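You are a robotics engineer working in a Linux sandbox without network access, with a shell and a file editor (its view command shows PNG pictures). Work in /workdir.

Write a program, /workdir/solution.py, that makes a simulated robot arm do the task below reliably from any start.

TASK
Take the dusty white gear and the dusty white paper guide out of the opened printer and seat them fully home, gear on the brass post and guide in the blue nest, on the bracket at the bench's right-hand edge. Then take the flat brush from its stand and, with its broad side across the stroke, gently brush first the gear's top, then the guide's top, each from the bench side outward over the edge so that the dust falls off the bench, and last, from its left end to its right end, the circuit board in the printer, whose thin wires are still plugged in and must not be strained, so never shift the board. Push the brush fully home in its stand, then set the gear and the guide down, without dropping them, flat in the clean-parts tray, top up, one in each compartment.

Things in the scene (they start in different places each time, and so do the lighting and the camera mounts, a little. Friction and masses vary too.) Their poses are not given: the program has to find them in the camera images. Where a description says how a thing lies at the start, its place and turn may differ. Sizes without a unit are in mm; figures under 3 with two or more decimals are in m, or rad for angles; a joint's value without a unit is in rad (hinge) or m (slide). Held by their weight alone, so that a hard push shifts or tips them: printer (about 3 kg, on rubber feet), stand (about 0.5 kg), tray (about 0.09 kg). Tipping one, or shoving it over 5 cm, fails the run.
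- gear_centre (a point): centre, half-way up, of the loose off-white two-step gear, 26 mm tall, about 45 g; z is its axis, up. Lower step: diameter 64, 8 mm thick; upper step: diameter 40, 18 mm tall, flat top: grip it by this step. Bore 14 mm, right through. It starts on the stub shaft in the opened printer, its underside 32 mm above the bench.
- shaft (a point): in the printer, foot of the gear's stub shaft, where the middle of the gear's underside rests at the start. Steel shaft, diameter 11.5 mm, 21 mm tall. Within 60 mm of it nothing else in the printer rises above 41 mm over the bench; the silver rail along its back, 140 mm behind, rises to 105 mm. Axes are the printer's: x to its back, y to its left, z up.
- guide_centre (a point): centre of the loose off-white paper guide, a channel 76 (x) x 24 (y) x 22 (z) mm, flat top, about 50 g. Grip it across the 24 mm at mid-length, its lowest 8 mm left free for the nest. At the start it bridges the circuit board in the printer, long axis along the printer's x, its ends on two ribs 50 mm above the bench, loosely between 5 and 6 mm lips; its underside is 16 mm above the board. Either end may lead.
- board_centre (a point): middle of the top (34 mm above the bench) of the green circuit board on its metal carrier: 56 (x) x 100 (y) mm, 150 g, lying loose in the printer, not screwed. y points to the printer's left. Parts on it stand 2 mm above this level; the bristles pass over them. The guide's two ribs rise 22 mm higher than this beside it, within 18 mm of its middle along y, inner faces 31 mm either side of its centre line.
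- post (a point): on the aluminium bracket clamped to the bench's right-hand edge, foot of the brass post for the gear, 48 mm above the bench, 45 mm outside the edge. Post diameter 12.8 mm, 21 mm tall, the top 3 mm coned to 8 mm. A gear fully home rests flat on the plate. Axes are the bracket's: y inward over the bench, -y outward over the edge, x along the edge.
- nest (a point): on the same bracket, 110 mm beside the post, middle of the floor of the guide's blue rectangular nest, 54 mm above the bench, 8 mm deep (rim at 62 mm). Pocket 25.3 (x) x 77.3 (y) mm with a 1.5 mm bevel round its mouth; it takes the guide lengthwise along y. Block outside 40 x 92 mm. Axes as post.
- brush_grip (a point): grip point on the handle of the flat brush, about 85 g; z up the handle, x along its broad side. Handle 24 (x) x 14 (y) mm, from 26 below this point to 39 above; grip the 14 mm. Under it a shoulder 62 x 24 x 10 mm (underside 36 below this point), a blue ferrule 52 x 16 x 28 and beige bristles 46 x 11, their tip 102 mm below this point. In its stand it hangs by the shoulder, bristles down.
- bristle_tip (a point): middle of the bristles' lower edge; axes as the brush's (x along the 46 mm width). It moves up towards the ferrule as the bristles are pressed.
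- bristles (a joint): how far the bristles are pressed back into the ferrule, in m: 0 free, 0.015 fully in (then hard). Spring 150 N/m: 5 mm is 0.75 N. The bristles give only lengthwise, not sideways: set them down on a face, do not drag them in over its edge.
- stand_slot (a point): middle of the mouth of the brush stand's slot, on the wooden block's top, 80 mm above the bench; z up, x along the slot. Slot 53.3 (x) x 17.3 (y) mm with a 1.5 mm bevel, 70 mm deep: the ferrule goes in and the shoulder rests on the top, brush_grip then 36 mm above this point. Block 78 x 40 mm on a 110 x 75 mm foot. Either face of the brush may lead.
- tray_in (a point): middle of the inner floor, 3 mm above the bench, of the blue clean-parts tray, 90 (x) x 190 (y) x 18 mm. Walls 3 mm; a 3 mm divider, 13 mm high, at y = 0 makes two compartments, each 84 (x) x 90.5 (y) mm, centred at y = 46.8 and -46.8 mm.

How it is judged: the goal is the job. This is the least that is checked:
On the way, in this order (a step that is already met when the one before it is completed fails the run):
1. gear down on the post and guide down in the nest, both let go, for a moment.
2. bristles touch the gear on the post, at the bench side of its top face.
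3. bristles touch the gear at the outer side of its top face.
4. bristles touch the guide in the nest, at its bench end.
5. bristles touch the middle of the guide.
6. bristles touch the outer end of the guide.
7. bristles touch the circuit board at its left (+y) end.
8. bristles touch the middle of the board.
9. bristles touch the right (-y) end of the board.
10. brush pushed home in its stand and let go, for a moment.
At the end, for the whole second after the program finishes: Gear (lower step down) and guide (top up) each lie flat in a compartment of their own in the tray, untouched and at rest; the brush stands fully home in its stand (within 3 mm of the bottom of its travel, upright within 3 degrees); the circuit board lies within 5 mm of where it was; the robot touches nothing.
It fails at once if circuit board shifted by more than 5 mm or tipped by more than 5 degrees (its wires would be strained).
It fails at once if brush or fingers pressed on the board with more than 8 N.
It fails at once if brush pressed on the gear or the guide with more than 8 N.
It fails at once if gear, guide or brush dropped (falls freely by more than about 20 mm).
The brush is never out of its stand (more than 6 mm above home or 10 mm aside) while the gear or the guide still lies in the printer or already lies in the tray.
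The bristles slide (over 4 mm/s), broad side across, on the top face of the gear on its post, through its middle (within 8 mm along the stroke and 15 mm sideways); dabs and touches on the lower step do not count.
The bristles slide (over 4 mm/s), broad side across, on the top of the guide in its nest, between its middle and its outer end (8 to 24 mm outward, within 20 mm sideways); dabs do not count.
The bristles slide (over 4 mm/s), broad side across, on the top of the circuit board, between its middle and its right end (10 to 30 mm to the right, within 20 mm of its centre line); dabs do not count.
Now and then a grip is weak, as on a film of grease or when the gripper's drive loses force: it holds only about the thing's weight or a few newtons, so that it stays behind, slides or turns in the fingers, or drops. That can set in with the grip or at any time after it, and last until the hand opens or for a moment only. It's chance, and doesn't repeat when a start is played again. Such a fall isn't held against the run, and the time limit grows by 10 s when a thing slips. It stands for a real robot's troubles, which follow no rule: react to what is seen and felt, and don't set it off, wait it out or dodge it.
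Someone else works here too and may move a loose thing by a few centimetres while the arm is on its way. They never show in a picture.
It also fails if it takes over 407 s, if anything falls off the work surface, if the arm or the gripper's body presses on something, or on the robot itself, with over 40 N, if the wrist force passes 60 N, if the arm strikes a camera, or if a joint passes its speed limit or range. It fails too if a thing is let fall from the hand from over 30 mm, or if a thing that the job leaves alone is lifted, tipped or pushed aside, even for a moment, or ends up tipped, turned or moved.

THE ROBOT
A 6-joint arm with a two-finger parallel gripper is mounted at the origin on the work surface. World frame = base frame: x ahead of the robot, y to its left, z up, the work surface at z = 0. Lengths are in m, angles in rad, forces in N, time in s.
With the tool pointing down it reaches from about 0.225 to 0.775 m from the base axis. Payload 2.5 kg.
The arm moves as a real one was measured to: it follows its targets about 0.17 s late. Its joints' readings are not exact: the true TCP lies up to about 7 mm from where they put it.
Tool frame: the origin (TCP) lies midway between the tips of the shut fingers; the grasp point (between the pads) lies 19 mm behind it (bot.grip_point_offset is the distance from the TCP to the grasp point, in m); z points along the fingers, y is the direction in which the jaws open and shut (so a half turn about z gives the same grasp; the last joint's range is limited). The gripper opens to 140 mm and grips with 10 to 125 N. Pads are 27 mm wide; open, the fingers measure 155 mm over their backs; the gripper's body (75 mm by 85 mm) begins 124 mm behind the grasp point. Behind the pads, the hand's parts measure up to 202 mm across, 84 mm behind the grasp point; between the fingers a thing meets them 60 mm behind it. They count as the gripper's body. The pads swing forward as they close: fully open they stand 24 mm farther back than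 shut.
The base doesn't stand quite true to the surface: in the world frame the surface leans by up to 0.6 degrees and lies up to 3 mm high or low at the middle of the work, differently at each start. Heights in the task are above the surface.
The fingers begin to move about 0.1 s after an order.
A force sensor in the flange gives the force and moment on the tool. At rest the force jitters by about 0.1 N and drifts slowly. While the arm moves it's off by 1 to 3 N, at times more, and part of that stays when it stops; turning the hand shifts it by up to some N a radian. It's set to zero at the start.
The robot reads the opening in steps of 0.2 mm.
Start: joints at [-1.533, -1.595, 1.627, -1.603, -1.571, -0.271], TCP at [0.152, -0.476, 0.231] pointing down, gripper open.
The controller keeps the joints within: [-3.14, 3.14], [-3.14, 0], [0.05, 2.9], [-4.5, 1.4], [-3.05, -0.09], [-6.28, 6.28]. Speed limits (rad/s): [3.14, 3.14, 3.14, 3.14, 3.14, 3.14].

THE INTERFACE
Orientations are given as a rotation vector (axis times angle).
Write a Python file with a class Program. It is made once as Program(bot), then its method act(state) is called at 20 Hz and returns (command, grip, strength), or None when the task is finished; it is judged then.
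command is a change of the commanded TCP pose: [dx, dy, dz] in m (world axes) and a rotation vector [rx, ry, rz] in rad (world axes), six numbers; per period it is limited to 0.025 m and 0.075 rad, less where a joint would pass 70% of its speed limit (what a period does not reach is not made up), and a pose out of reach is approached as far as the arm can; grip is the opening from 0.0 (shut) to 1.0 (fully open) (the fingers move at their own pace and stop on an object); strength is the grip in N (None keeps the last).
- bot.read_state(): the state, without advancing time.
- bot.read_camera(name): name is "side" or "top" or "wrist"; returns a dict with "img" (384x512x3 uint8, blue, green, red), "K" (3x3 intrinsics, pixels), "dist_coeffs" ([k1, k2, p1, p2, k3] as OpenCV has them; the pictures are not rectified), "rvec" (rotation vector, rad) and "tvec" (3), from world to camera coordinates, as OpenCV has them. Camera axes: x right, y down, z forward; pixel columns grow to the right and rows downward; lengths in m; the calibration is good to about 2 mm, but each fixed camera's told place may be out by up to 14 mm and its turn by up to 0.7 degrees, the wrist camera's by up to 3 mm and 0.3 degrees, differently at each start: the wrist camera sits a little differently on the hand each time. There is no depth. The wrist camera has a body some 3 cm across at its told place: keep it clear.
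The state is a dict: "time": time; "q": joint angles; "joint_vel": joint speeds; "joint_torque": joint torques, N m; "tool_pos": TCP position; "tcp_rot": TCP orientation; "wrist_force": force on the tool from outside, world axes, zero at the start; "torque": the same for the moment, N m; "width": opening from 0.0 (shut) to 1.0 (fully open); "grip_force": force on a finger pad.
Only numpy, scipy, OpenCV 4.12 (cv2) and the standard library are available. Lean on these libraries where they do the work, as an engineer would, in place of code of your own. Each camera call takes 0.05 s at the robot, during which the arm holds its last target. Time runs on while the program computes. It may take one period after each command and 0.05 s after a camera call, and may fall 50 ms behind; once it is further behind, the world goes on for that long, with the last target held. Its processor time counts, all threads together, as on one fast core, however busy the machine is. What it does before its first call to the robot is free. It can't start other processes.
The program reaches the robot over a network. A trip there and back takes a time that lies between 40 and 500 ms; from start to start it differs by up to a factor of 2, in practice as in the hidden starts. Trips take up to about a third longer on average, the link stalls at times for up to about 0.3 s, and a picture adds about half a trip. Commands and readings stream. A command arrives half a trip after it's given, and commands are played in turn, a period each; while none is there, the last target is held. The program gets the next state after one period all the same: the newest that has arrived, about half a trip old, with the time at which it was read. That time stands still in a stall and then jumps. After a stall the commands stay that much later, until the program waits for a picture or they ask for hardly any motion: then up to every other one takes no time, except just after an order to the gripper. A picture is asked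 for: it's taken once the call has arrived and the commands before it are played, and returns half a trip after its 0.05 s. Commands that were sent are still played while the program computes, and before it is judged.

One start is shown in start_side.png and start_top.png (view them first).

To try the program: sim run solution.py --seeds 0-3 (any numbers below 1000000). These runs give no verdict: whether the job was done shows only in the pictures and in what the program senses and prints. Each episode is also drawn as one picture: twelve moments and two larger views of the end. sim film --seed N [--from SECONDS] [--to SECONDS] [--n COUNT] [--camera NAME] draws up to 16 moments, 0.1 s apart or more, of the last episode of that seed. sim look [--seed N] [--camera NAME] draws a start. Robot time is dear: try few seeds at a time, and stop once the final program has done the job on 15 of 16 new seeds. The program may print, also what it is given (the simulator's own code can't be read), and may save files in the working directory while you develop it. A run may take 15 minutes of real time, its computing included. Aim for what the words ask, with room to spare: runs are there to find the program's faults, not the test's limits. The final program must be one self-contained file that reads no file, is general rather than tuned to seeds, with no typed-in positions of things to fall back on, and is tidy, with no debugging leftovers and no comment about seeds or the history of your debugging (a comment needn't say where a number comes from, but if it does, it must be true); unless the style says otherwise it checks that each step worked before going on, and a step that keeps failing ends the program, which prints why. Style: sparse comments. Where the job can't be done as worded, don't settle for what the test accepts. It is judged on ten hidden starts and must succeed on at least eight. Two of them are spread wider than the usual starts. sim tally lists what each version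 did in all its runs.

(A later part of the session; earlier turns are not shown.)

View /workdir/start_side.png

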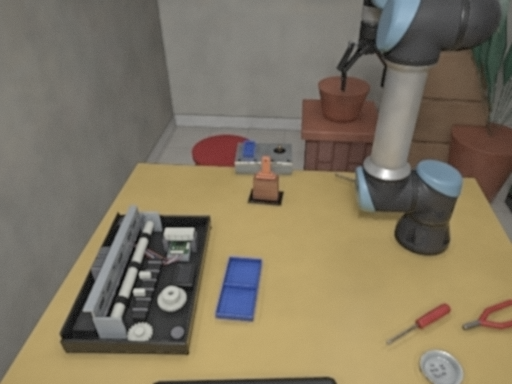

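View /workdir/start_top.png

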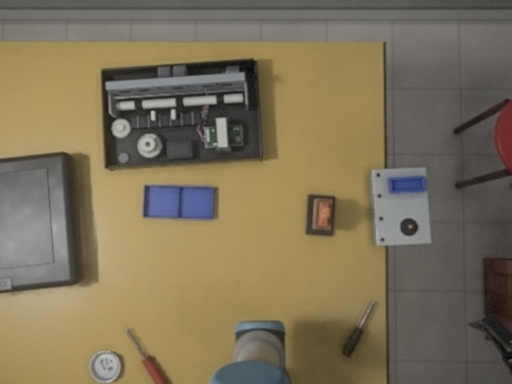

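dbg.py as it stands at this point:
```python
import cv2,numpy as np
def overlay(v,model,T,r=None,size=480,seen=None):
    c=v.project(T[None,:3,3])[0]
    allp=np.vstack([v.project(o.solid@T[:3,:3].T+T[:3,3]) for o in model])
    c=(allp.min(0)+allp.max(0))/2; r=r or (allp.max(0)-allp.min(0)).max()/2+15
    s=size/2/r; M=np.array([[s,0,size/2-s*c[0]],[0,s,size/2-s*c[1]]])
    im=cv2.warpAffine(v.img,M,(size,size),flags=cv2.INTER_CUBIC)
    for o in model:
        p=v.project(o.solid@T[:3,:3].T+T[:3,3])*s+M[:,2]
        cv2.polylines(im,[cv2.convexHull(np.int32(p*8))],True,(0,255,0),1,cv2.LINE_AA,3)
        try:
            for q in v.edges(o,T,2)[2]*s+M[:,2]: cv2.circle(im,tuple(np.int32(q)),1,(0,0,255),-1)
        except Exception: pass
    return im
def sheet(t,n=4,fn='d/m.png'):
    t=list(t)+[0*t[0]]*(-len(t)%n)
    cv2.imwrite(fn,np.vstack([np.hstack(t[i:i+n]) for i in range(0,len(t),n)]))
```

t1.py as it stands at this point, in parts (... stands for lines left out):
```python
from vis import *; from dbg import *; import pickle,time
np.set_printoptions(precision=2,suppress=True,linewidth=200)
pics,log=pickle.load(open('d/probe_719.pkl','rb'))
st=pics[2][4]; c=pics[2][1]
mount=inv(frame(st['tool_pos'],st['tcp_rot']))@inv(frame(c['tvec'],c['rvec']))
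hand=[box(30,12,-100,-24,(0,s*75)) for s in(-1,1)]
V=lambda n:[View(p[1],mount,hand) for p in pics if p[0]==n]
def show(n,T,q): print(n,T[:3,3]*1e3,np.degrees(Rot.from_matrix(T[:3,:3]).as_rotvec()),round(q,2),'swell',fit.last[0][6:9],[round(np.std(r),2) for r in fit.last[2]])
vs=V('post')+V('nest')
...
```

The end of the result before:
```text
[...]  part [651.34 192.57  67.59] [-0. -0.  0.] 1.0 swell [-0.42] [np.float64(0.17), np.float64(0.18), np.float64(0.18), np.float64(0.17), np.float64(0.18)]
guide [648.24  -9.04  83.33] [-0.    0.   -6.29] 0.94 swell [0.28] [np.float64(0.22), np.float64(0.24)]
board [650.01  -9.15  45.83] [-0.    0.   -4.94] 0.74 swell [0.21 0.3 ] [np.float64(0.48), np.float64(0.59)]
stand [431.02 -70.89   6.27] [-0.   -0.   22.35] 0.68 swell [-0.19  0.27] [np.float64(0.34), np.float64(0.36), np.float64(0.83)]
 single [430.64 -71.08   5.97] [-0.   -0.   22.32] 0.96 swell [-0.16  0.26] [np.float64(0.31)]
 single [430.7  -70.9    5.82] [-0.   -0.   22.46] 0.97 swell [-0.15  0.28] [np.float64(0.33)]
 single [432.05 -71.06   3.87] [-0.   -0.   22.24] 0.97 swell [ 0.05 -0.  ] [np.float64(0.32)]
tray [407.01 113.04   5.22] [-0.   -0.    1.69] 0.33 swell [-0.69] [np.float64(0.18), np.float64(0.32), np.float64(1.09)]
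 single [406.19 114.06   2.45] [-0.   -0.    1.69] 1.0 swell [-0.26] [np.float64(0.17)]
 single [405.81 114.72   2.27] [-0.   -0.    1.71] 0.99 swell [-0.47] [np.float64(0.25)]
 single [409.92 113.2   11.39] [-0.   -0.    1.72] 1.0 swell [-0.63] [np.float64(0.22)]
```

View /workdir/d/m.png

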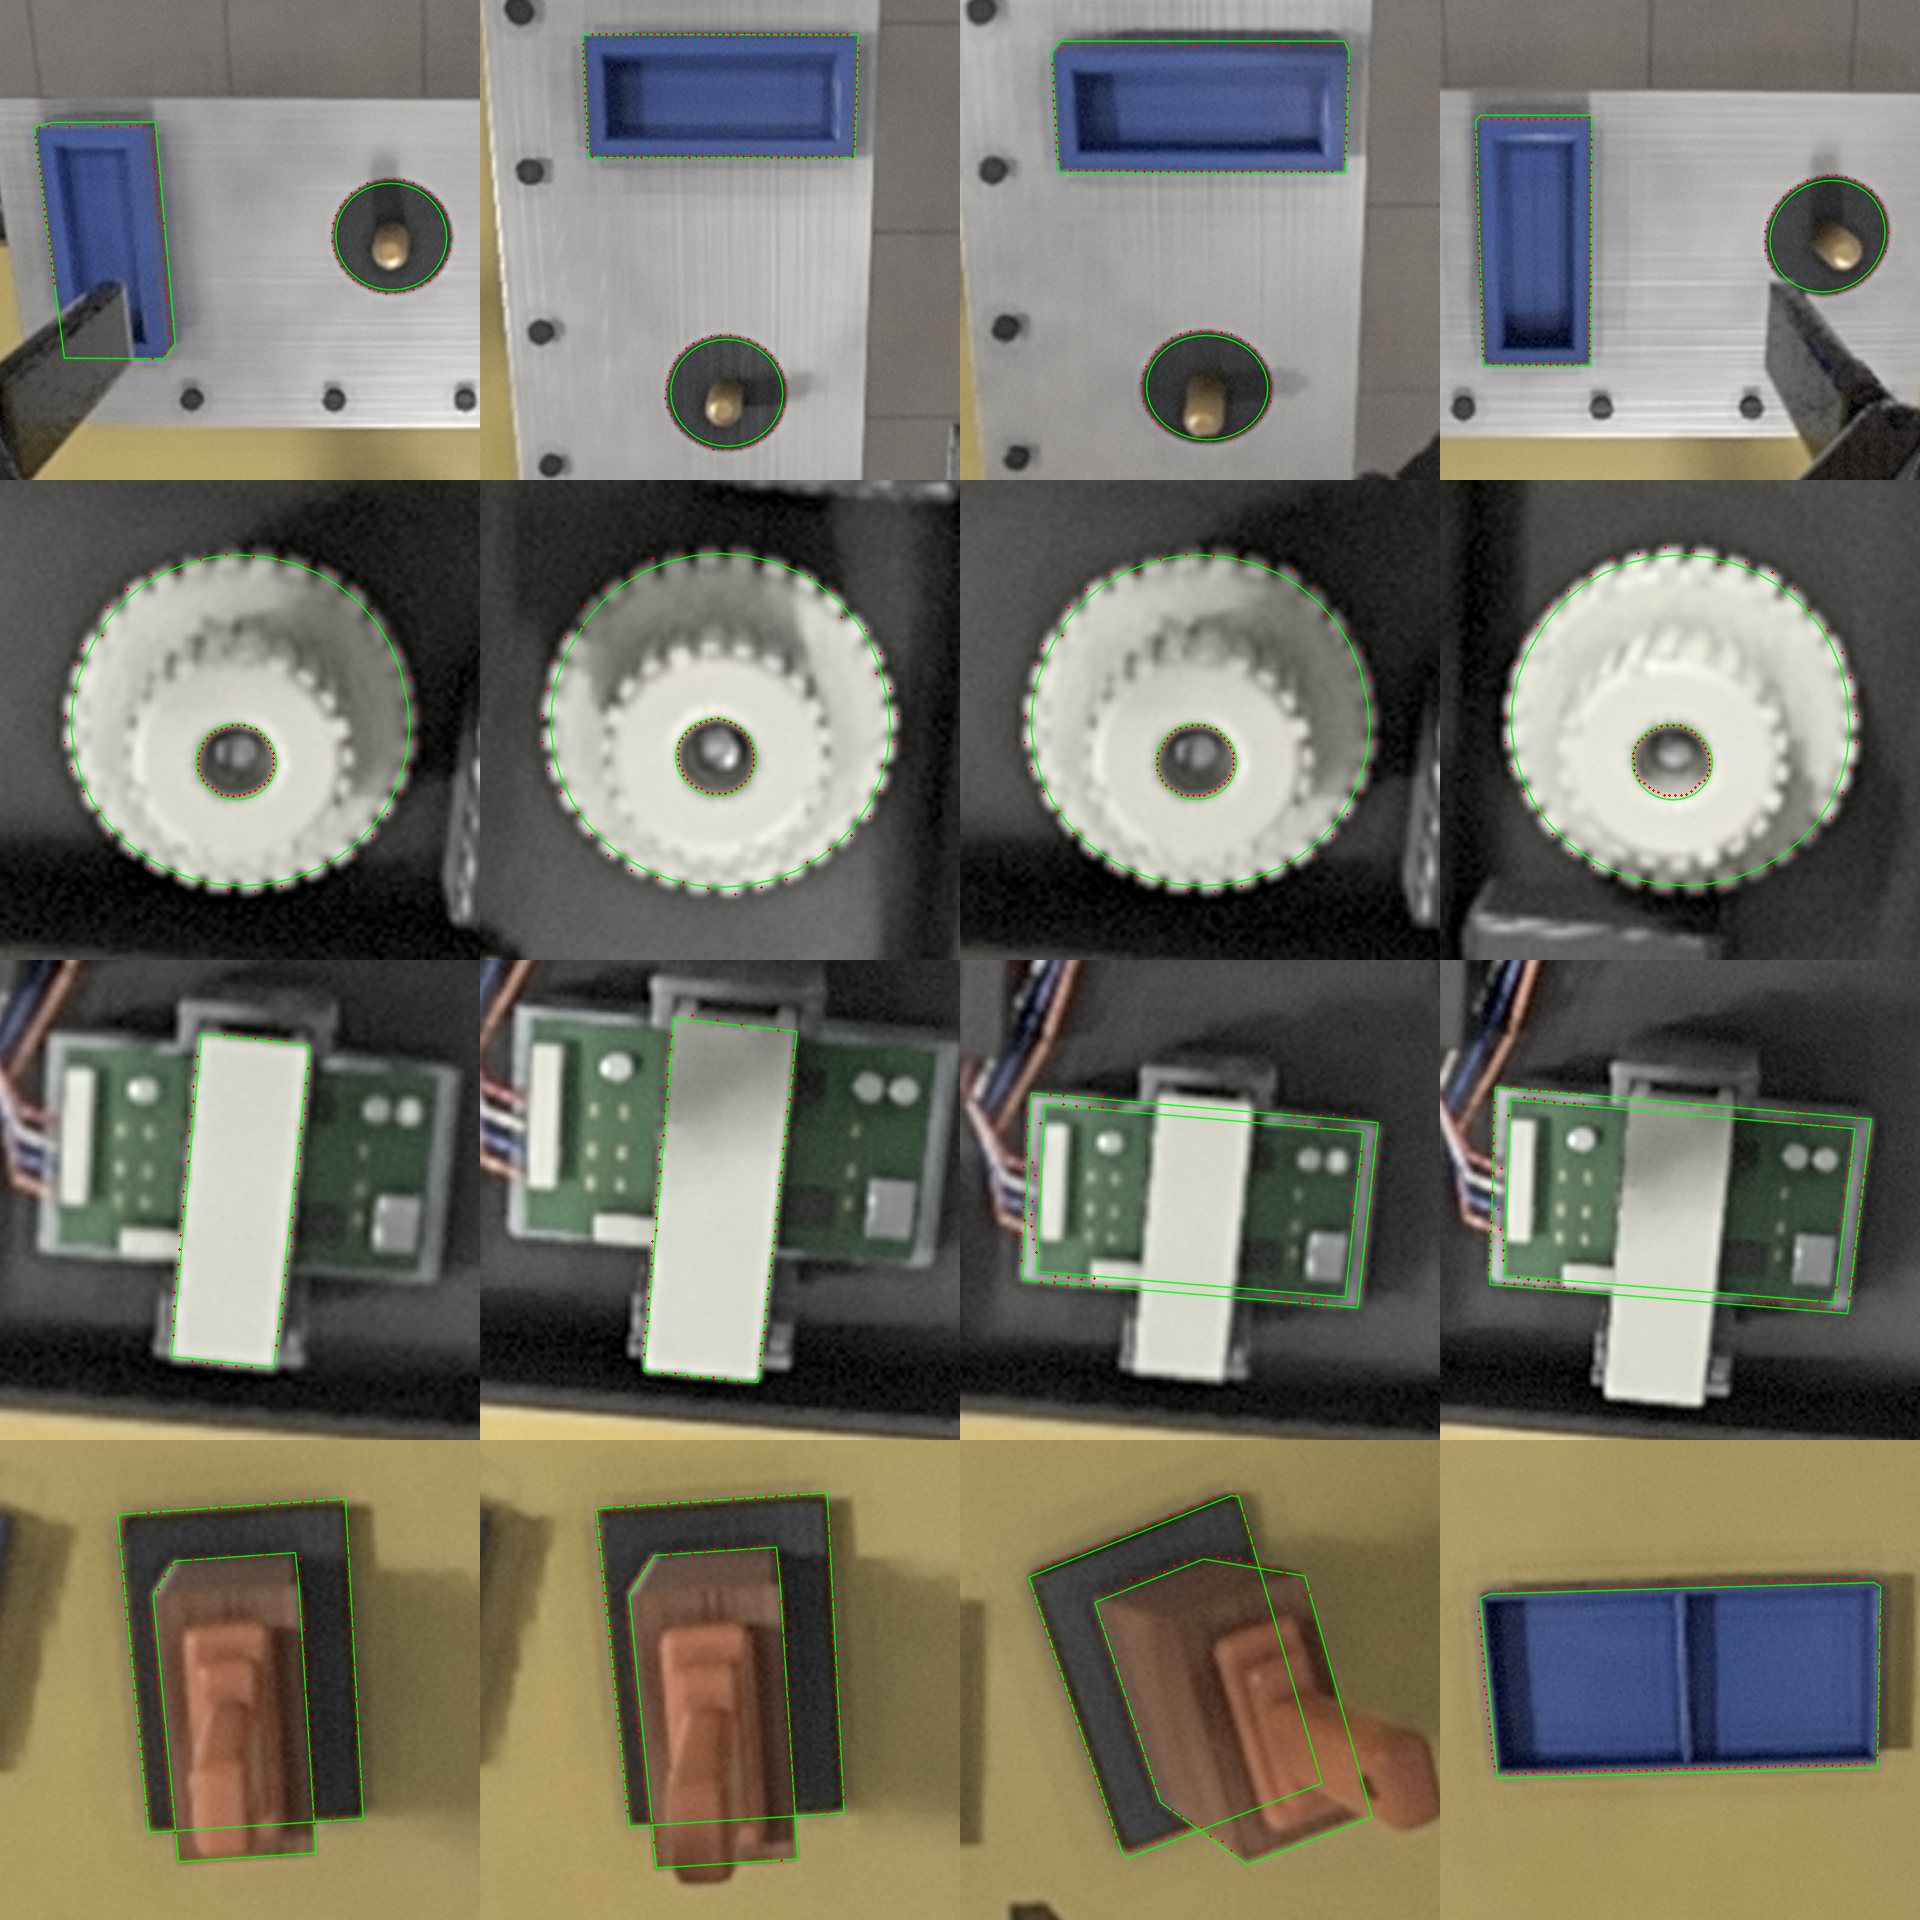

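```bash
cd /workdir; cat > solution.py <<'E'
"""Take the gear and the paper guide out of the printer, brush them and the circuit board, and tidy up.

Poses are 4x4 matrices with z up. The hand's pose lies at the TCP, its y along the jaws.
Sizes in the models are in mm. The job is a generator that yields one command per period.
"""
from collections import deque, namedtuple

import cv2
import numpy as np
from numpy.linalg import inv, norm
from scipy.ndimage import map_coordinates
from scipy.optimize import least_squares

cv2.setNumThreads(1)

MM = 0.001
PERIOD = 0.05
STROKE = 140 * MM
GRIP_FORCE = 35
QUARTER = np.pi / 2


class GiveUp(Exception):
    """The job cannot go on."""


class Setback(Exception):
    """A step went wrong but may be tried again."""


# ---------------------------------------------------------------- geometry

def frame(pos=(0, 0, 0), rotvec=(0, 0, 0)):
    T = np.eye(4)
    T[:3, :3] = cv2.Rodrigues(np.array(rotvec, float))[0]
    T[:3, 3] = pos
    return T


def upright(pos, yaw):
    return frame(pos, (0, 0, yaw))


def shift(x=0, y=0, z=0):
    return frame((x * MM, y * MM, z * MM))


def turn(yaw):
    return upright((0, 0, 0), yaw)


def nudge(d):
    return frame(d[:3], d[3:6])


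def apply(T, pts):
    return pts @ T[:3, :3].T + T[:3, 3]


def yaw_of(T):
    return np.arctan2(T[1, 0], T[0, 0])


def rotvec_of(R):
    return cv2.Rodrigues(np.ascontiguousarray(R[:3, :3]))[0].ravel()


def level(T):
    return upright(T[:3, 3], yaw_of(T))


def at_height(T, z):
    return shift(z=(z - T[2, 3]) / MM) @ T


def facing(T, yaw):
    """The pose or its half-turned twin, whichever is nearer to `yaw`."""
    return T if np.cos(yaw_of(T) - yaw) >= 0 else T @ turn(np.pi)


def offset(A, B):
    """Place of B in the axes of A, in mm."""
    return (inv(A) @ B)[:3, 3] / MM


def box(x, y, z0, z1, at=(0, 0)):
    return MM * np.array([(at[0] + i * x / 2, at[1] + j * y / 2, z)
                          for z in {z0, z1} for i in (-1, 1) for j in (-1, 1)])


def cylinder(d, z0, z1):
    return MM * np.array([(d / 2 * np.cos(a), d / 2 * np.sin(a), z)
                          for z in {z0, z1} for a in np.linspace(0, 2 * np.pi, 40, endpoint=False)])


FLIP = frame(rotvec=(np.pi, 0, 0))


def hand_solids(opening):
    """What hides the scene from the wrist camera, in the hand's axes."""
    half = opening / MM / 2
    back = 24 * (half / 70) ** 2.3
    solids = [box(75, 85, 143, 160)]
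    for side in (-1, 1):
        solids.append(box(27, 8, back, back + 66, (0, side * (half + 4))))
        solids.append(np.vstack([box(30, 30, back + 66, back + 66, (0, side * (half + 12))),
                                 box(38, 55, 143, 143, (0, side * 35))]))
    return solids


# ---------------------------------------------------------------- models

# Tints weigh blue, green and red so that a thing stands out above what surrounds it.
LIGHT, DARK = (1, 0, 0), (-0.33, -0.33, -0.33)
BLUE, RED, GREEN = (1, 0, -1), (0.3, -2, 1.7), (-0.7, 1.7, -1)
NOT_BENCH = (0.3, -0.5, -0.5)

# The silhouette of a convex solid, less what lies `behind` other solids or is not to `keep`.
Outline = namedtuple('Outline', 'solid tint behind keep', defaults=((), None))
# A flat convex patch for the coarse search.
Patch = namedtuple('Patch', 'shape tint')
# `height` is that of the model's origin above the bench at the start; `peek` is the hand's height above it to look.
Thing = namedtuple('Thing', 'name height peek patches outlines')

POST = Thing('post', 48, 55, [Patch(cylinder(47, 0, 0), DARK)],
             [Outline(cylinder(47.5, 0, 0), DARK, [cylinder(12.8, 0, 21)])])
NEST = Thing('nest', 54, 50, [Patch(box(40, 92, 8, 8), BLUE)],
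             [Outline(box(40, 92, -6, 8), BLUE, keep=lambda p: p[:, 2] > 7.9 * MM)])
GEAR = Thing('gear', 32, 70, [Patch(cylinder(64, 6, 6), LIGHT), Patch(cylinder(14, 26, 26), (-0.5, 0, 0))],
             [Outline(cylinder(64, 0, 8), LIGHT), Outline(cylinder(14, 26, 26), DARK)])
GUIDE = Thing('guide', 50, 67, [Patch(box(76, 24, 22, 22), LIGHT)],
              [Outline(box(76, 24, 0, 22), LIGHT, keep=lambda p: abs(p[:, 0]) < 30 * MM),
               Outline(box(76, 24, 22, 22), LIGHT, keep=lambda p: abs(p[:, 0]) > 37.9 * MM)])
BRIDGE = [box(90, 36, 0, 22), box(76, 24, 16, 38)]
BOARD = Thing('board', 34, 83, [Patch(box(50, 92, 0, 0), GREEN)],
              [Outline(box(56, 100, -1, -1), LIGHT, BRIDGE), Outline(box(50, 92, 0, 0), GREEN, BRIDGE)])
BLOCK, SHOULDER, HANDLE = box(78, 40, -74, 0), box(62, 24, 0, 10), box(28, 14, 10, 78)
STAND = Thing('stand', 80, 90, [Patch(box(78, 40, 0, 0), RED), Patch(box(110, 75, -76, -76), NOT_BENCH)],
              [Outline(box(110, 75, -80, -74), NOT_BENCH, [BLOCK, SHOULDER, HANDLE]),
               Outline(BLOCK, RED, [SHOULDER, HANDLE])])
BRUSH = Thing('brush', 80, 90, [Patch(box(62, 24, 10, 10), RED)], [Outline(SHOULDER, RED, [HANDLE])])
TRAY = Thing('tray', 3, 110, [Patch(box(90, 190, 15, 15), BLUE)], [Outline(box(90, 190, -3, 15), BLUE)])

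BRISTLE_TIP = shift(z=-66)
# The TCP's height above a thing's origin when it is gripped, and the width between the pads.
GRIPS = {'gear': (10.5, 40), 'guide': (11, 24), 'brush': (21, 14)}

SWELL = 0.3
MOUNT_SLACK = np.r_[[1.5 * MM] * 3, [0.003] * 3]


def slack(xy, z, yaw, tilt=1e-4):
    return np.r_[xy * MM, xy * MM, z * MM, tilt, tilt, yaw]


# ---------------------------------------------------------------- vision

class View:
    """One picture; for the wrist camera also the hand's pose and what rides on the hand."""

    def __init__(self, shot, mount=None, riders=()):
        self.img = cv2.GaussianBlur(shot['img'].astype(np.float32), (0, 0), 0.6)
        self.K, self.dist = shot['K'], shot['dist_coeffs']
        self.to_cam = self.told = frame(shot['tvec'], shot['rvec'])
        self.hand = None if mount is None else inv(mount @ self.told)
        self.riders = [apply(self.hand, solid) for solid in riders]

    def correct(self, mount_error):
        self.to_cam = nudge(mount_error) @ self.told
        return self

    def project(self, pts):
        return cv2.projectPoints(apply(self.to_cam, pts), np.zeros(3), np.zeros(3), self.K, self.dist)[0][:, 0]

    def tinted(self, tint):
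        return self.img @ np.float32(tint)

    def hidden(self, solids):
        mask = np.zeros(self.img.shape[:2], np.uint8)
        for solid in [*solids, *self.riders]:
            hull = cv2.convexHull(np.round(self.project(solid)).astype(np.int32))
            cv2.fillConvexPoly(mask, hull, 1)
            cv2.polylines(mask, [hull], True, 1, 4)
        return mask

    def plan(self, image, corner, size, cell):
        """The picture resampled onto a level grid that starts at `corner`; NaN where it is not seen."""
        H = self.to_cam[:3] @ np.array([[cell, 0, corner[0]], [0, cell, corner[1]], [0, 0, corner[2]], [0, 0, 1]])
        maps = cv2.initUndistortRectifyMap(self.K, self.dist, inv(H), np.eye(3), (size, size), cv2.CV_32FC1)
        return cv2.remap(image, *maps, cv2.INTER_LINEAR, borderValue=np.nan)

    def edges(self, outline, pose, reach):
        """Points of an outline, their normals in the picture, where their edges are seen, and how many were sought."""
        corners = self.project(apply(pose, outline.solid))
        ring = cv2.convexHull(corners.astype(np.float32), returnPoints=False)[:, 0]
        pts, normals = [], []
        for a, b in zip(ring, np.roll(ring, -1)):
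            d = corners[b] - corners[a]
            n = max(1, int(norm(d) / 2.5))
            t = (np.arange(n) + 0.5) / n
            t = t[1:-1] if n > 4 else t
            pts.append(outline.solid[a] + t[:, None] * (outline.solid[b] - outline.solid[a]))
            normals.append(np.tile(np.array([d[1], -d[0]]) / norm(d), (len(t), 1)))
        pts, normals = np.vstack(pts), np.vstack(normals)
        px = self.project(apply(pose, pts))
        mask = self.hidden([apply(pose, solid) for solid in outline.behind])
        use = map_coordinates(mask, px.T[::-1], order=0, cval=1) == 0
        if outline.keep:
            use &= outline.keep(pts)
        pts, normals, px = pts[use], normals[use], px[use]

        steps = np.arange(-reach - 1, reach + 1.01, 0.5)
        scan = px[:, None] + steps[:, None] * normals[:, None]
        profile = map_coordinates(self.tinted(outline.tint), scan.transpose(2, 0, 1)[::-1], order=1, mode='nearest')
        fall = profile[:, :-2] - profile[:, 2:]
        lo, mid, hi, steps = fall[:, :-2], fall[:, 1:-1], fall[:, 2:], steps[2:-2]
        peaks = mid * (mid >= np.maximum(lo, hi))
        k = np.argmax(peaks * np.exp(-0.5 * (steps / reach) ** 2), 1)
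        best = np.arange(len(k)), k
        along = steps[k] + 0.25 * (hi - lo)[best] / np.maximum((2 * mid - lo - hi)[best], 1e-3)
        ok = peaks[best] > 3
        return pts[ok], normals[ok], (px + along[:, None] * normals)[ok], len(pts)


# `share` is the part of the outlines that was found, in the worst view.
Fit = namedtuple('Fit', 'pose share mount_error')


def fit(views, outlines, pose, spread, reaches=(6, 3, 2), mount_error=None):
    """Fit outlines to the views. `spread` is the likely error of `pose` along and about its own axes.

    If `mount_error` is given, the wrist camera's mount is refined along with the pose.
    """
    n = 6 + len(outlines)
    calibrate = mount_error is not None
    sigma = np.r_[spread, np.full(len(outlines), SWELL), MOUNT_SLACK if calibrate else []]
    x = np.r_[np.zeros(n), mount_error if calibrate else []] / sigma

    def misses(x):
        d = x * sigma
        T = pose @ nudge(d)
        for view, (pts, normals, px, part, _) in zip(views, seen):
            if calibrate:
                view.correct(d[n:])
            yield ((px - view.project(apply(T, pts))) * normals).sum(1) - d[6 + part]

    def residuals(x, scale):
        r = np.concatenate(list(misses(x))) / scale
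        return np.r_[np.sign(r) * np.sqrt(np.log1p(r * r)), x]

    for reach in reaches:
        seen = []
        for view in views:
            pts, normals, px, sought = zip(*(view.edges(o, pose @ nudge(x * sigma), reach) for o in outlines))
            part = np.repeat(np.arange(len(outlines)), [len(p) for p in pts])
            if len(part) < 8:
                return Fit(pose, 0.0, mount_error)
            seen.append((np.vstack(pts), np.vstack(normals), np.vstack(px), part, sum(sought)))
        x = least_squares(residuals, x, args=(reach / 4,), ftol=1e-3, max_nfev=8).x
    share = min((abs(r) < 1.2).sum() / s[-1] for r, s in zip(misses(x), seen))
    return Fit(pose @ nudge(x * sigma), share, (x * sigma)[n:])


def candidates(view, patches, near, reach, swing, count=3):
    """Upright poses, within `reach` (mm) and `swing` of `near`, where the patches stand out most."""
    cell = 2 * MM
    radius = int(max(norm(p.shape[:, :2], axis=1).max() for p in patches) / cell) + 6
    half = int(reach * MM / cell) + radius
    corner = near[:3, 3] - [half * cell, half * cell, 0]
    blind = np.where(view.hidden([]), np.nan, 0).astype(np.float32)
    plans = [view.plan(view.tinted(p.tint) + blind, corner + [0, 0, p.shape[0, 2]], 2 * half + 1, cell)
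             for p in patches]
    yaws = yaw_of(near) + np.linspace(-swing, swing, 2 * int(swing / 0.1) + 1) * (swing >= 0.1)
    scores = np.zeros((len(yaws), 2 * half + 1, 2 * half + 1), np.float32)
    for patch, plan in zip(patches, plans):
        layers = np.dstack([np.nan_to_num(plan), np.isfinite(plan)]).astype(np.float32)
        for score, yaw in zip(scores, yaws):
            inside = np.zeros((2 * radius + 1,) * 2, np.uint8)
            corners = apply(turn(yaw), patch.shape)[:, :2] / cell + radius
            cv2.fillConvexPoly(inside, cv2.convexHull(np.int32(corners * 16)), 1, shift=4)
            around = cv2.dilate(inside, cv2.getStructuringElement(cv2.MORPH_ELLIPSE, (9, 9))) - inside
            a, b = (cv2.filter2D(layers, -1, np.float32(k / k.sum())) for k in (inside, around))
            score += (a[..., 0] / (a[..., 1] + 1e-3) - b[..., 0] / (b[..., 1] + 1e-3)) \
                * np.minimum(1, 1.4 * np.minimum(a[..., 1], b[..., 1])) ** 2
    scores = scores[:, radius:-radius, radius:-radius]
    best = scores.max(0)
    for _ in range(count):
        u, v = cv2.minMaxLoc(best)[3]
        yield upright(corner + [(u + radius) * cell, (v + radius) * cell, 0], yaws[scores[:, v, u].argmax()])
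        cv2.circle(best, (u, v), 10, -1e3, -1)


def detect(view, thing, near, reach, swing, z_spread=4, good=0.7):
    """The thing's pose in one view: the first candidate whose outlines fit well, or else the best."""
    fits = []
    for pose in candidates(view, thing.patches, near, reach, swing):
        fits.append(fit([view], thing.outlines, pose, slack(4, z_spread, 0.1 if swing else 1e-4)))
        if fits[-1].share > good:
            break
    return max(fits, key=lambda f: f.share)


# ---------------------------------------------------------------- arm

class Arm:
    """Motions, touch and pictures. Methods that take time are generators."""

    def __init__(self, bot):
        self.bot = bot
        self.state = bot.read_state()
        self.forces = deque([self.state['wrist_force']], maxlen=12)
        self.target = self.pose
        self.opening = STROKE
        self.held = None
        shot = bot.read_camera('wrist')
        self.mount = inv(frame(shot['tvec'], shot['rvec']) @ self.pose)
        self.mount_error = np.zeros(6)

    def sense(self, state):
        if state['time'] > self.state['time']:
            self.forces.append(state['wrist_force'])
        self.state = state

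    @property
    def pose(self):
        return frame(self.state['tool_pos'], self.state['tcp_rot']) @ FLIP

    @property
    def width(self):
        return self.state['width'] * STROKE

    def force(self, samples=12):
        return np.mean(list(self.forces)[-samples:], axis=0)

    def step(self, pose):
        if self.held and self.width < (GRIPS[self.held.name][1] - 6) * MM:
            raise Setback(f'the {self.held.name} slipped out of the fingers')
        command = np.r_[pose[:3, 3] - self.target[:3, 3], rotvec_of(pose @ inv(self.target))]
        self.target = pose
        yield command

    def wait(self, seconds):
        for _ in range(round(seconds / PERIOD)):
            yield from self.step(self.target)

    def settle(self):
        """Wait until the readings show the arm at its target."""
        for _ in range(30):
            if norm(offset(self.target, self.pose)) < 0.15 and abs(self.state['joint_vel']).max() < 0.01:
                return
            yield from self.wait(PERIOD)

    def move(self, goal, speed=0.25):
        start = self.target
        way, swing = goal[:3, 3] - start[:3, 3], rotvec_of(goal @ inv(start))
        if norm(way) < 1e-5 and norm(swing) < 1e-4:
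            return
        seconds = max(1.5 * norm(way) / speed, 1.5 * norm(swing) / 1.3, np.sqrt(6 * norm(way) / 0.8), 0.2)
        for u in np.linspace(0, 1, int(seconds / PERIOD) + 2)[1:]:
            s = u * u * (3 - 2 * u)
            pose = frame(rotvec=s * swing) @ start
            pose[:3, 3] = start[:3, 3] + s * way
            yield from self.step(pose)

    def feel(self, z, limit, lead=1.3, tare=None):
        """Go straight to height z, giving way sideways; True if a force of `limit` stopped it first.

        The target never runs more than `lead` mm ahead of the readings, which bounds the force whatever the delay.
        """
        if tare is None:
            tare = yield from self.tare()
        sign = np.sign(z - self.target[2, 3])
        for _ in range(400):
            force = self.force(2) - tare
            if -sign * force[2] > limit:
                return True
            now, goal = self.state['tool_pos'][2], self.target[2, 3]
            if abs(now - z) < 0.2 * MM:
                return False
            dz = np.clip(min(sign * (z - goal), lead * MM - sign * (goal - now)), 0, 0.2 * lead * MM)
            if goal == z and abs(self.state['joint_vel']).max() < 0.005 and abs(force[2]) > 1:
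                return False
            side = np.sign(force[:2]) * np.clip(abs(force[:2]) - 1.5, 0, 8) * 0.005
            yield from self.step(shift(*side) @ at_height(self.target, goal + sign * dz))
        raise Setback('the arm did not get on')

    def tare(self):
        yield from self.settle()
        yield from self.wait(0.3)
        return self.force(6)

    def ease(self):
        """Take the push out of the arm."""
        yield from self.move(at_height(self.target, self.state['tool_pos'][2] - 0.1 * MM))

    def jaws(self, opening):
        self.opening = opening
        widths = deque(maxlen=5)
        start, seen = self.width, self.state['time']
        for _ in range(60):
            yield from self.wait(PERIOD)
            if self.state['time'] > seen:
                seen = self.state['time']
                widths.append(self.width)
            stalled = len(widths) == 5 and np.ptp(widths) < 0.3 * MM and abs(self.width - start) > 2 * MM
            if stalled or abs(self.width - opening) < 1 * MM:
                return

    def look(self, cargo=()):
        yield from self.wait(0.45)
        shot = self.bot.read_camera('wrist')
        self.sense(self.bot.read_state())
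        return View(shot, self.mount, [*hand_solids(self.width), *cargo]).correct(self.mount_error)


# ---------------------------------------------------------------- job

class Program:
    def __init__(self, bot):
        self.bot = bot
        self.arm = Arm(bot)
        self.where = {}
        self.in_hand = None
        self.job = self.run()

    def act(self, state):
        self.arm.sense(state)
        try:
            return next(self.job), self.arm.opening / STROKE, GRIP_FORCE
        except StopIteration:
            return None
        except GiveUp as reason:
            print('Stopped:', reason)
            return None

    def run(self):
        self.survey()
        yield from self.retry(self.measure_bracket)
        yield from self.retry(self.mount_part, GEAR, self.where['post'], 21)
        yield from self.retry(self.mount_part, GUIDE, self.where['nest'] @ turn(-QUARTER), 8)
        self.strokes = [self.brush_gear, self.brush_guide, self.brush_board]
        yield from self.retry(self.brush_all)
        yield from self.retry(self.locate, TRAY)
        yield from self.retry(self.shelve, GEAR, 1)
        yield from self.retry(self.shelve, GUIDE, -1)
        yield from self.arm.settle()
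        print('Done.')

    def retry(self, step, *args):
        for _ in range(4):
            try:
                return (yield from step(*args))
            except Setback as reason:
                print(f"{self.arm.state['time']:.0f} s: {reason}")
                yield from self.recover()
        raise GiveUp(f'{step.__name__} keeps failing')

    def recover(self):
        arm = self.arm
        if arm.held:
            self.where[arm.held.name] = arm.pose @ self.in_hand
        arm.held = None
        yield from arm.jaws(60 * MM)
        yield from arm.move(shift(z=50) @ arm.target)

    # Finding things

    def survey(self):
        """Rough poses from the top camera."""
        view = View(self.bot.read_camera('top'))
        eye = inv(view.to_cam)
        middle = upright(eye[:3, 3] - eye[:3, 2] * eye[2, 3] / eye[2, 2], 0)

        def spot(thing, near, reach, swing):
            found = detect(view, thing, at_height(near, thing.height * MM), reach, swing, z_spread=0.1)
            self.where[thing.name] = found.pose
            return found

        nest = spot(NEST, middle, 480, 0.2).pose
        self.where['post'] = max((spot(POST, nest @ shift(x), 10, 0) for x in (-110, 110)),
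                                 key=lambda f: f.share).pose
        spot(TRAY, middle, 400, 0.5)
        spot(STAND, middle, 400, 0.9)
        board = spot(BOARD, middle, 400, 0.4).pose
        spot(GUIDE, board, 12, 0.2)
        spot(GEAR, board, 260, 0)

    def travel(self, goal):
        """Move the hand to `goal` by a level path that clears everything on the way."""
        arm = self.arm
        a, b, stand = arm.target[:2, 3], goal[:2, 3], self.where['stand'][:2, 3]
        z = max(arm.target[2, 3], goal[2, 3])
        if norm(b - a) > 80 * MM:
            gap = norm(np.linspace(a, b, 50) - stand, axis=1).min()
            hang = (66 if arm.held is BRUSH else 0) * MM - self.in_hand[2, 3] if arm.held else 0
            obstacle = 100 if gap > 160 * MM else 110 if arm.held is BRUSH else 180
            z = max(z, obstacle * MM + hang)
        yield from arm.move(at_height(arm.target, z))
        yield from arm.move(at_height(goal, z), 0.35)
        yield from arm.move(goal)

    def hover(self, thing, yaw):
        return upright(self.where[thing.name][:3, 3], yaw) @ shift(z=thing.peek)

    def sight(self, thing, reach=70):
        """Look at a thing from where the hand is and update its pose."""
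        view = yield from self.arm.look()
        swing = 0 if thing in (GEAR, POST) else 0.4
        found = detect(view, thing, self.where[thing.name], reach, swing)
        if found.share < 0.5:
            raise Setback(f'cannot see the {thing.name}')
        self.where[thing.name] = found.pose
        return view

    def locate(self, thing, yaw=None):
        """Measure a thing's pose from two views a quarter turn apart, ending over it turned to `yaw`."""
        arm = self.arm
        yaw = yaw_of(self.where[thing.name]) if yaw is None else yaw
        arm.opening = STROKE
        yield from self.travel(self.hover(thing, yaw - QUARTER if yaw > -0.8 else yaw + QUARTER))
        views = [(yield from self.sight(thing))]
        if norm(offset(arm.target, self.where[thing.name])[:2]) > 20:
            yield from arm.move(self.hover(thing, yaw_of(arm.target)))
            views = [(yield from self.sight(thing, 20))]
        yield from arm.move(upright(arm.target[:3, 3], yaw))
        views.append((yield from arm.look()))
        found = fit(views, thing.outlines, self.where[thing.name],
                    slack(5, 10, 1e-4 if thing is GEAR else 0.05, 0.01 if thing is STAND else 1e-4), (10, 5, 3, 2))
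        if found.share < 0.5:
            raise Setback(f'two views of the {thing.name} disagree')
        self.where[thing.name] = found.pose
        return views

    def measure_bracket(self):
        """Find the post and the nest. Turning about the post and touching its plate calibrates the wrist camera."""
        arm = self.arm
        yaw = yaw_of(self.where['nest'])
        arm.opening = STROKE
        yield from self.travel(self.hover(POST, yaw - QUARTER))
        yield from self.sight(POST, 30)
        views = []
        for angle in (-2.2, -0.7, 0.8):
            yield from arm.move(self.hover(POST, yaw + angle))
            views.append((yield from arm.look()))
        post = fit(views, POST.outlines, self.where['post'], slack(5, 10, 1e-4, 0.005), (12, 6, 3, 2), np.zeros(6)).pose

        spot = level(post) @ shift(y=35)
        arm.opening = 0
        yield from arm.move(spot @ shift(z=40))
        yield from arm.jaws(0)
        yield from arm.move(spot @ shift(z=9), 0.08)
        if not (yield from arm.feel(spot[2, 3] - 12 * MM, 3)):
            raise Setback('did not feel the bracket')
        post = at_height(level(post), arm.state['tool_pos'][2] + 0.1 * MM)
        yield from arm.move(spot @ shift(z=45))
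        found = fit(views, POST.outlines, post, slack(5, 0.05, 1e-4, 0.005), (6, 3, 2), np.zeros(6))
        if found.share < 0.7:
            raise Setback('cannot make out the post')
        self.where['post'], arm.mount_error = level(found.pose), found.mount_error
        self.where['nest'] = at_height(self.where['nest'], post[2, 3] + 6 * MM)
        yield from self.locate(NEST, yaw - QUARTER)
        self.where['post'] = upright(self.where['post'][:3, 3], yaw_of(self.where['nest']))

    # Handling things

    def grasp(self, thing, pose):
        """Grip a thing that the hand hovers over, and lift it clear."""
        arm = self.arm
        height, width = GRIPS[thing.name]
        goal = level(pose) @ shift(z=height)
        arm.opening = (width + 22) * MM
        yield from arm.move(at_height(goal, arm.target[2, 3]))
        yield from arm.jaws(arm.opening)
        yield from arm.move(goal @ shift(z=3), 0.08)
        if (yield from arm.feel(goal[2, 3], 4, 2)):
            raise Setback(f'the fingers met something on the way to the {thing.name}')
        yield from arm.jaws(0)
        if abs(arm.width / MM - width) > 4:
            raise Setback(f'missed the {thing.name}')
        arm.held, self.in_hand = thing, shift(z=-height)
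        yield from self.check_hold()
        yield from arm.move(arm.target @ shift(z=75 if thing is BRUSH else 28), 0.06)
        yield from self.check_hold()

    def check_hold(self):
        arm = self.arm
        view = yield from arm.look()
        return view

    def bring(self, pose):
        return pose @ inv(self.in_hand)

    def insert(self, goal, depth, push):
        """Lower the held thing through `depth` mm of a close fit until it is pushed home at `goal`."""
        arm = self.arm
        home = self.bring(goal)
        for dx, dy in ((0, 0), (2, 0), (-2, 0), (0, 2), (0, -2)):
            yield from arm.move(home @ shift(dx, dy, depth + 3), 0.06)
            tare = yield from arm.tare()
            if not (yield from arm.feel(home[2, 3] + max(depth - 6, 3) * MM, 7, tare=tare)):
                break
            yield from arm.move(at_height(arm.target, home[2, 3] + (depth + 3) * MM), 0.06)
        else:
            raise Setback(f'the {arm.held.name} does not go in')
        yield from arm.feel(home[2, 3] + 2.5 * MM, push, 2.5, tare)
        yield from arm.feel(home[2, 3] - 3.5 * MM, push, tare=tare)
        self.where[arm.held.name] = arm.pose @ self.in_hand

    def release(self):
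        arm = self.arm
        thing = arm.held
        yield from arm.ease()
        arm.held = None
        yield from arm.jaws((GRIPS[thing.name][1] + 16) * MM)
        yield from arm.move(at_height(arm.target, self.where[thing.name][2, 3] + thing.peek * MM), 0.12)
        yield from arm.jaws(STROKE)

    def confirm(self, thing, goal, xy, z):
        """Check that a thing lies within `xy` and `z` mm of `goal`."""
        view = yield from self.arm.look()
        found = fit([view], thing.outlines, goal, slack(xy / 6, 4, 1e-4 if thing is GEAR else 0.03))
        miss = offset(goal, found.pose)
        if found.share < 0.4 or norm(miss[:2]) > xy or abs(miss[2]) > z:
            raise Setback(f'the {thing.name} is not where it should be')

    def mount_part(self, part, goal, depth):
        """Take a part out of the printer and seat it on the bracket."""
        views = yield from self.locate(part)
        if part is GUIDE:
            self.where['board'] = fit(views, BOARD.outlines, self.where['guide'] @ shift(z=-16), slack(4, 0.1, 0.05)).pose
        yield from self.grasp(part, self.where[part.name])
        yield from self.travel(self.bring(goal) @ shift(z=depth + 25))
        yield from self.check_hold()
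        yield from self.insert(goal, depth, 7)
        yield from self.release()
        yield from self.confirm(part, goal, 2.5, 3)

    def shelve(self, part, side):
        """Take a part off the bracket and set it down in its compartment."""
        arm = self.arm
        yield from self.locate(part)
        yield from self.grasp(part, self.where[part.name])

        def goal():
            return self.where['tray'] @ shift(y=side * 46.8) @ turn(-QUARTER)

        yield from self.travel(self.bring(goal()) @ shift(z=50))
        yield from self.sight(TRAY)
        yield from arm.move(self.bring(goal()) @ shift(z=30))
        yield from self.check_hold()
        yield from arm.move(self.bring(goal()) @ shift(z=5), 0.06)
        yield from arm.feel(self.bring(goal())[2, 3] - 8 * MM, 3)
        self.where[part.name] = arm.pose @ self.in_hand
        yield from self.release()
        yield from self.confirm(part, self.where[part.name], 4, 4)

    # Brushing

    def brush_all(self):
        arm = self.arm
        yield from self.locate(STAND)
        slot = level(self.where['stand'])
        yield from self.grasp(BRUSH, slot)
        while self.strokes:
            yield from self.strokes[0]()
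            self.strokes.pop(0)
        yield from self.travel(self.bring(slot) @ shift(x=-65, z=90))
        yield from self.sight(STAND)
        yield from arm.move(self.bring(slot) @ shift(z=90))
        yield from self.check_hold()
        yield from arm.move(self.bring(slot) @ shift(z=69))
        yield from arm.feel(self.bring(slot)[2, 3] + 62 * MM, 3, 2.5)
        yield from self.insert(slot, 28, 7)
        yield from self.release()
        yield from self.confirm(BRUSH, slot, 3, 3)

    def brush_gear(self):
        yield from self.sweep(self.where['post'] @ shift(z=26), 16, -28, 6)

    def brush_guide(self):
        yield from self.sweep(self.where['nest'] @ shift(z=22), 32, -46, 6)

    def brush_board(self):
        yield from self.travel(self.bring(self.where['board'] @ shift(x=-45, z=45) @ inv(BRISTLE_TIP)))
        yield from self.arm.look()
        yield from self.sweep(self.where['board'], 43, -45, 4.5)

    def sweep(self, face, start, end, press):
        """One stroke along the y axis of a face, the bristles pressed in by `press` mm."""
        arm = self.arm

        def hand(y, z):
            return self.bring(face @ shift(y=y, z=z) @ inv(BRISTLE_TIP))

        yield from self.travel(hand(start, 30))
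        yield from self.check_hold()
        yield from arm.move(hand(start, 5), 0.05)
        yield from arm.tare()
        yield from arm.wait(0.5)
        yield from arm.move(hand(start, -press), 0.015)
        yield from arm.tare()
        yield from arm.wait(0.5)
        yield from arm.look()
        yield from arm.move(hand(end, -press), 0.035)
        yield from arm.tare()
        yield from arm.move(hand(end, 30), 0.08)
E
cat > devtail.py <<'E'

import pickle as _pk, sys as _sys
np.set_printoptions(precision=2,suppress=True,linewidth=200)
_P=Program; _LOG=dict(shots=[],st=[],fits=[]); _fit=fit; _Vi=View.__init__
def _vi(s,shot,mount=None,riders=()):
    _Vi(s,shot,mount,riders); s.idx=len(_LOG['shots']); _LOG['shots'].append(dict(shot=shot,mount=mount,riders=list(riders),t=_now(),who=_who()))
View.__init__=_vi
def _now(): return _LOG['st'][-1]['time'] if _LOG['st'] else 0
def _who():
    f=_sys._getframe(2); o=[]
    while f and f.f_code.co_name!='act': o.append(f.f_code.co_name); f=f.f_back
    return '/'.join(n for n in o[::-1] if n not in('run','retry','look'))
def fit(views,outlines,pose,*a,**k):
    r=_fit(views,outlines,pose,*a,**k)
    name=[n for n,t in globals().items() if isinstance(t,Thing) and t.outlines is outlines] or [n for n,t in globals().items() if t is outlines]
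    _LOG['fits'].append(dict(t=_now(),who=_who(),name=name[0] if name else '?',views=[v.idx for v in views],cams=[v.to_cam for v in views],seed=pose,pose=r.pose,share=r.share,me=r.mount_error))
    return r
class Program(_P):
    def act(s,state):
        g=s.job;names=[]
        while g is not None and hasattr(g,'gi_code'): names.append(g.gi_code.co_name); g=g.gi_yieldfrom
        _LOG['st'].append(dict(state,cmd=s.arm.target[:3,3].copy(),op=s.arm.opening,who='/'.join(n for n in names if n not in('run','retry','step')),held=s.arm.held and s.arm.held.name))
        r=None
        try: r=_P.act(s,state)
        finally:
            if r is None or state['time']>400 and not _LOG.get('saved'):
                _LOG['saved']=1
                fn='d/log_%05d.pkl'%(abs(_LOG['shots'][0]['shot']['tvec'][1])*1e7%1e5); _pk.dump(_LOG,open(fn,'wb')); print(fn)
        return r
E
cat > go.sh <<'E'
#!/bin/bash
cat solution.py devtail.py $2 > dev.py; sim run dev.py --seeds $1
E
chmod +x go.sh
cat > t2.py <<'E'
from solution import *; import solution as S; import pickle,time,glob
from dbg import sheet
pics,log=pickle.load(open('d/probe_719.pkl','rb'))
c=dict(pics[0][1])
out=[]
for i in range(20):
    c['img']=cv2.imread(f'd/top_{i}.png')
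    class B: read_camera=lambda s,n:c
    p=Program.__new__(Program); p.bot=B(); p.where={}
    t=time.time(); p.survey(); v=View(c); im=c['img'].copy()
    sh=[]
    for th in (NEST,POST,TRAY,STAND,BOARD,GUIDE,GEAR):
        for o in th.outlines: cv2.polylines(im,[cv2.convexHull(np.int32(8*v.project(apply(p.where[th.name],o.solid))))],True,(0,0,255),1,cv2.LINE_AA,3)
        sh.append(round(float(fit([v],th.outlines,p.where[th.name],slack(1,.1,.01),(2,)).share),2))
    print(i,sh,round(time.time()-t,2))
    out.append(im[20:300,60:450])
sheet(out,5)
E
python3 t2.py
```

View /workdir/d/m.png

```text
0 [1.0, 0.0, 0.99, 0.84, 0.2, 0.0, 0.71] 3.35
1 [1.0, 0.0, 0.97, 0.87, 0.24, 0.45, 0.77] 3.43
2 [0.94, 0.57, 1.0, 0.91, 0.83, 1.0, 1.0] 3.27
3 [1.0, 0.45, 1.0, 0.78, 0.42, 0.5, 0.76] 3.34
4 [1.0, 0.57, 1.0, 0.93, 0.0, 0.38, 0.63] 3.36
5 [1.0, 0.2, 1.0, 0.83, 0.11, 0.28, 0.5] 3.31
6 [1.0, 0.0, 1.0, 0.84, 0.23, 0.0, 0.95] 3.17
7 [1.0, 0.4, 1.0, 0.9, 0.47, 0.5, 0.82] 3.33
8 [1.0, 0.28, 0.99, 0.89, 0.3, 0.0, 1.0] 3.34
9 [0.9, 0.0, 0.99, 0.91, 0.69, 1.0, 1.0] 3.49
10 [0.88, 0.28, 0.99, 0.82, 0.43, 0.0, 0.87] 3.34
11 [0.94, 0.0, 0.99, 0.89, 0.34, 0.0, 0.55] 3.16
12 [0.81, 0.28, 0.97, 0.95, 0.76, 1.0, 1.0] 3.14
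13 [1.0, 0.2, 0.99, 0.7, 0.23, 0.0, 0.39] 3.27
14 [1.0, 0.17, 1.0, 0.81, 0.3, 0.27, 0.39] 3.29
15 [1.0, 0.45, 1.0, 0.9, 0.37, 0.0, 0.46] 3.3
16 [1.0, 0.62, 0.99, 0.96, 0.8, 1.0, 1.0] 3.31
17 [1.0, 0.23, 0.99, 0.79, 0.67, 1.0, 1.0] 3.19
18 [0.95, 0.2, 1.0, 0.88, 0.39, 0.15, 0.38] 3.46
19 [1.0, 0.0, 0.99, 0.9, 0.78, 1.0, 1.0] 3.09
```

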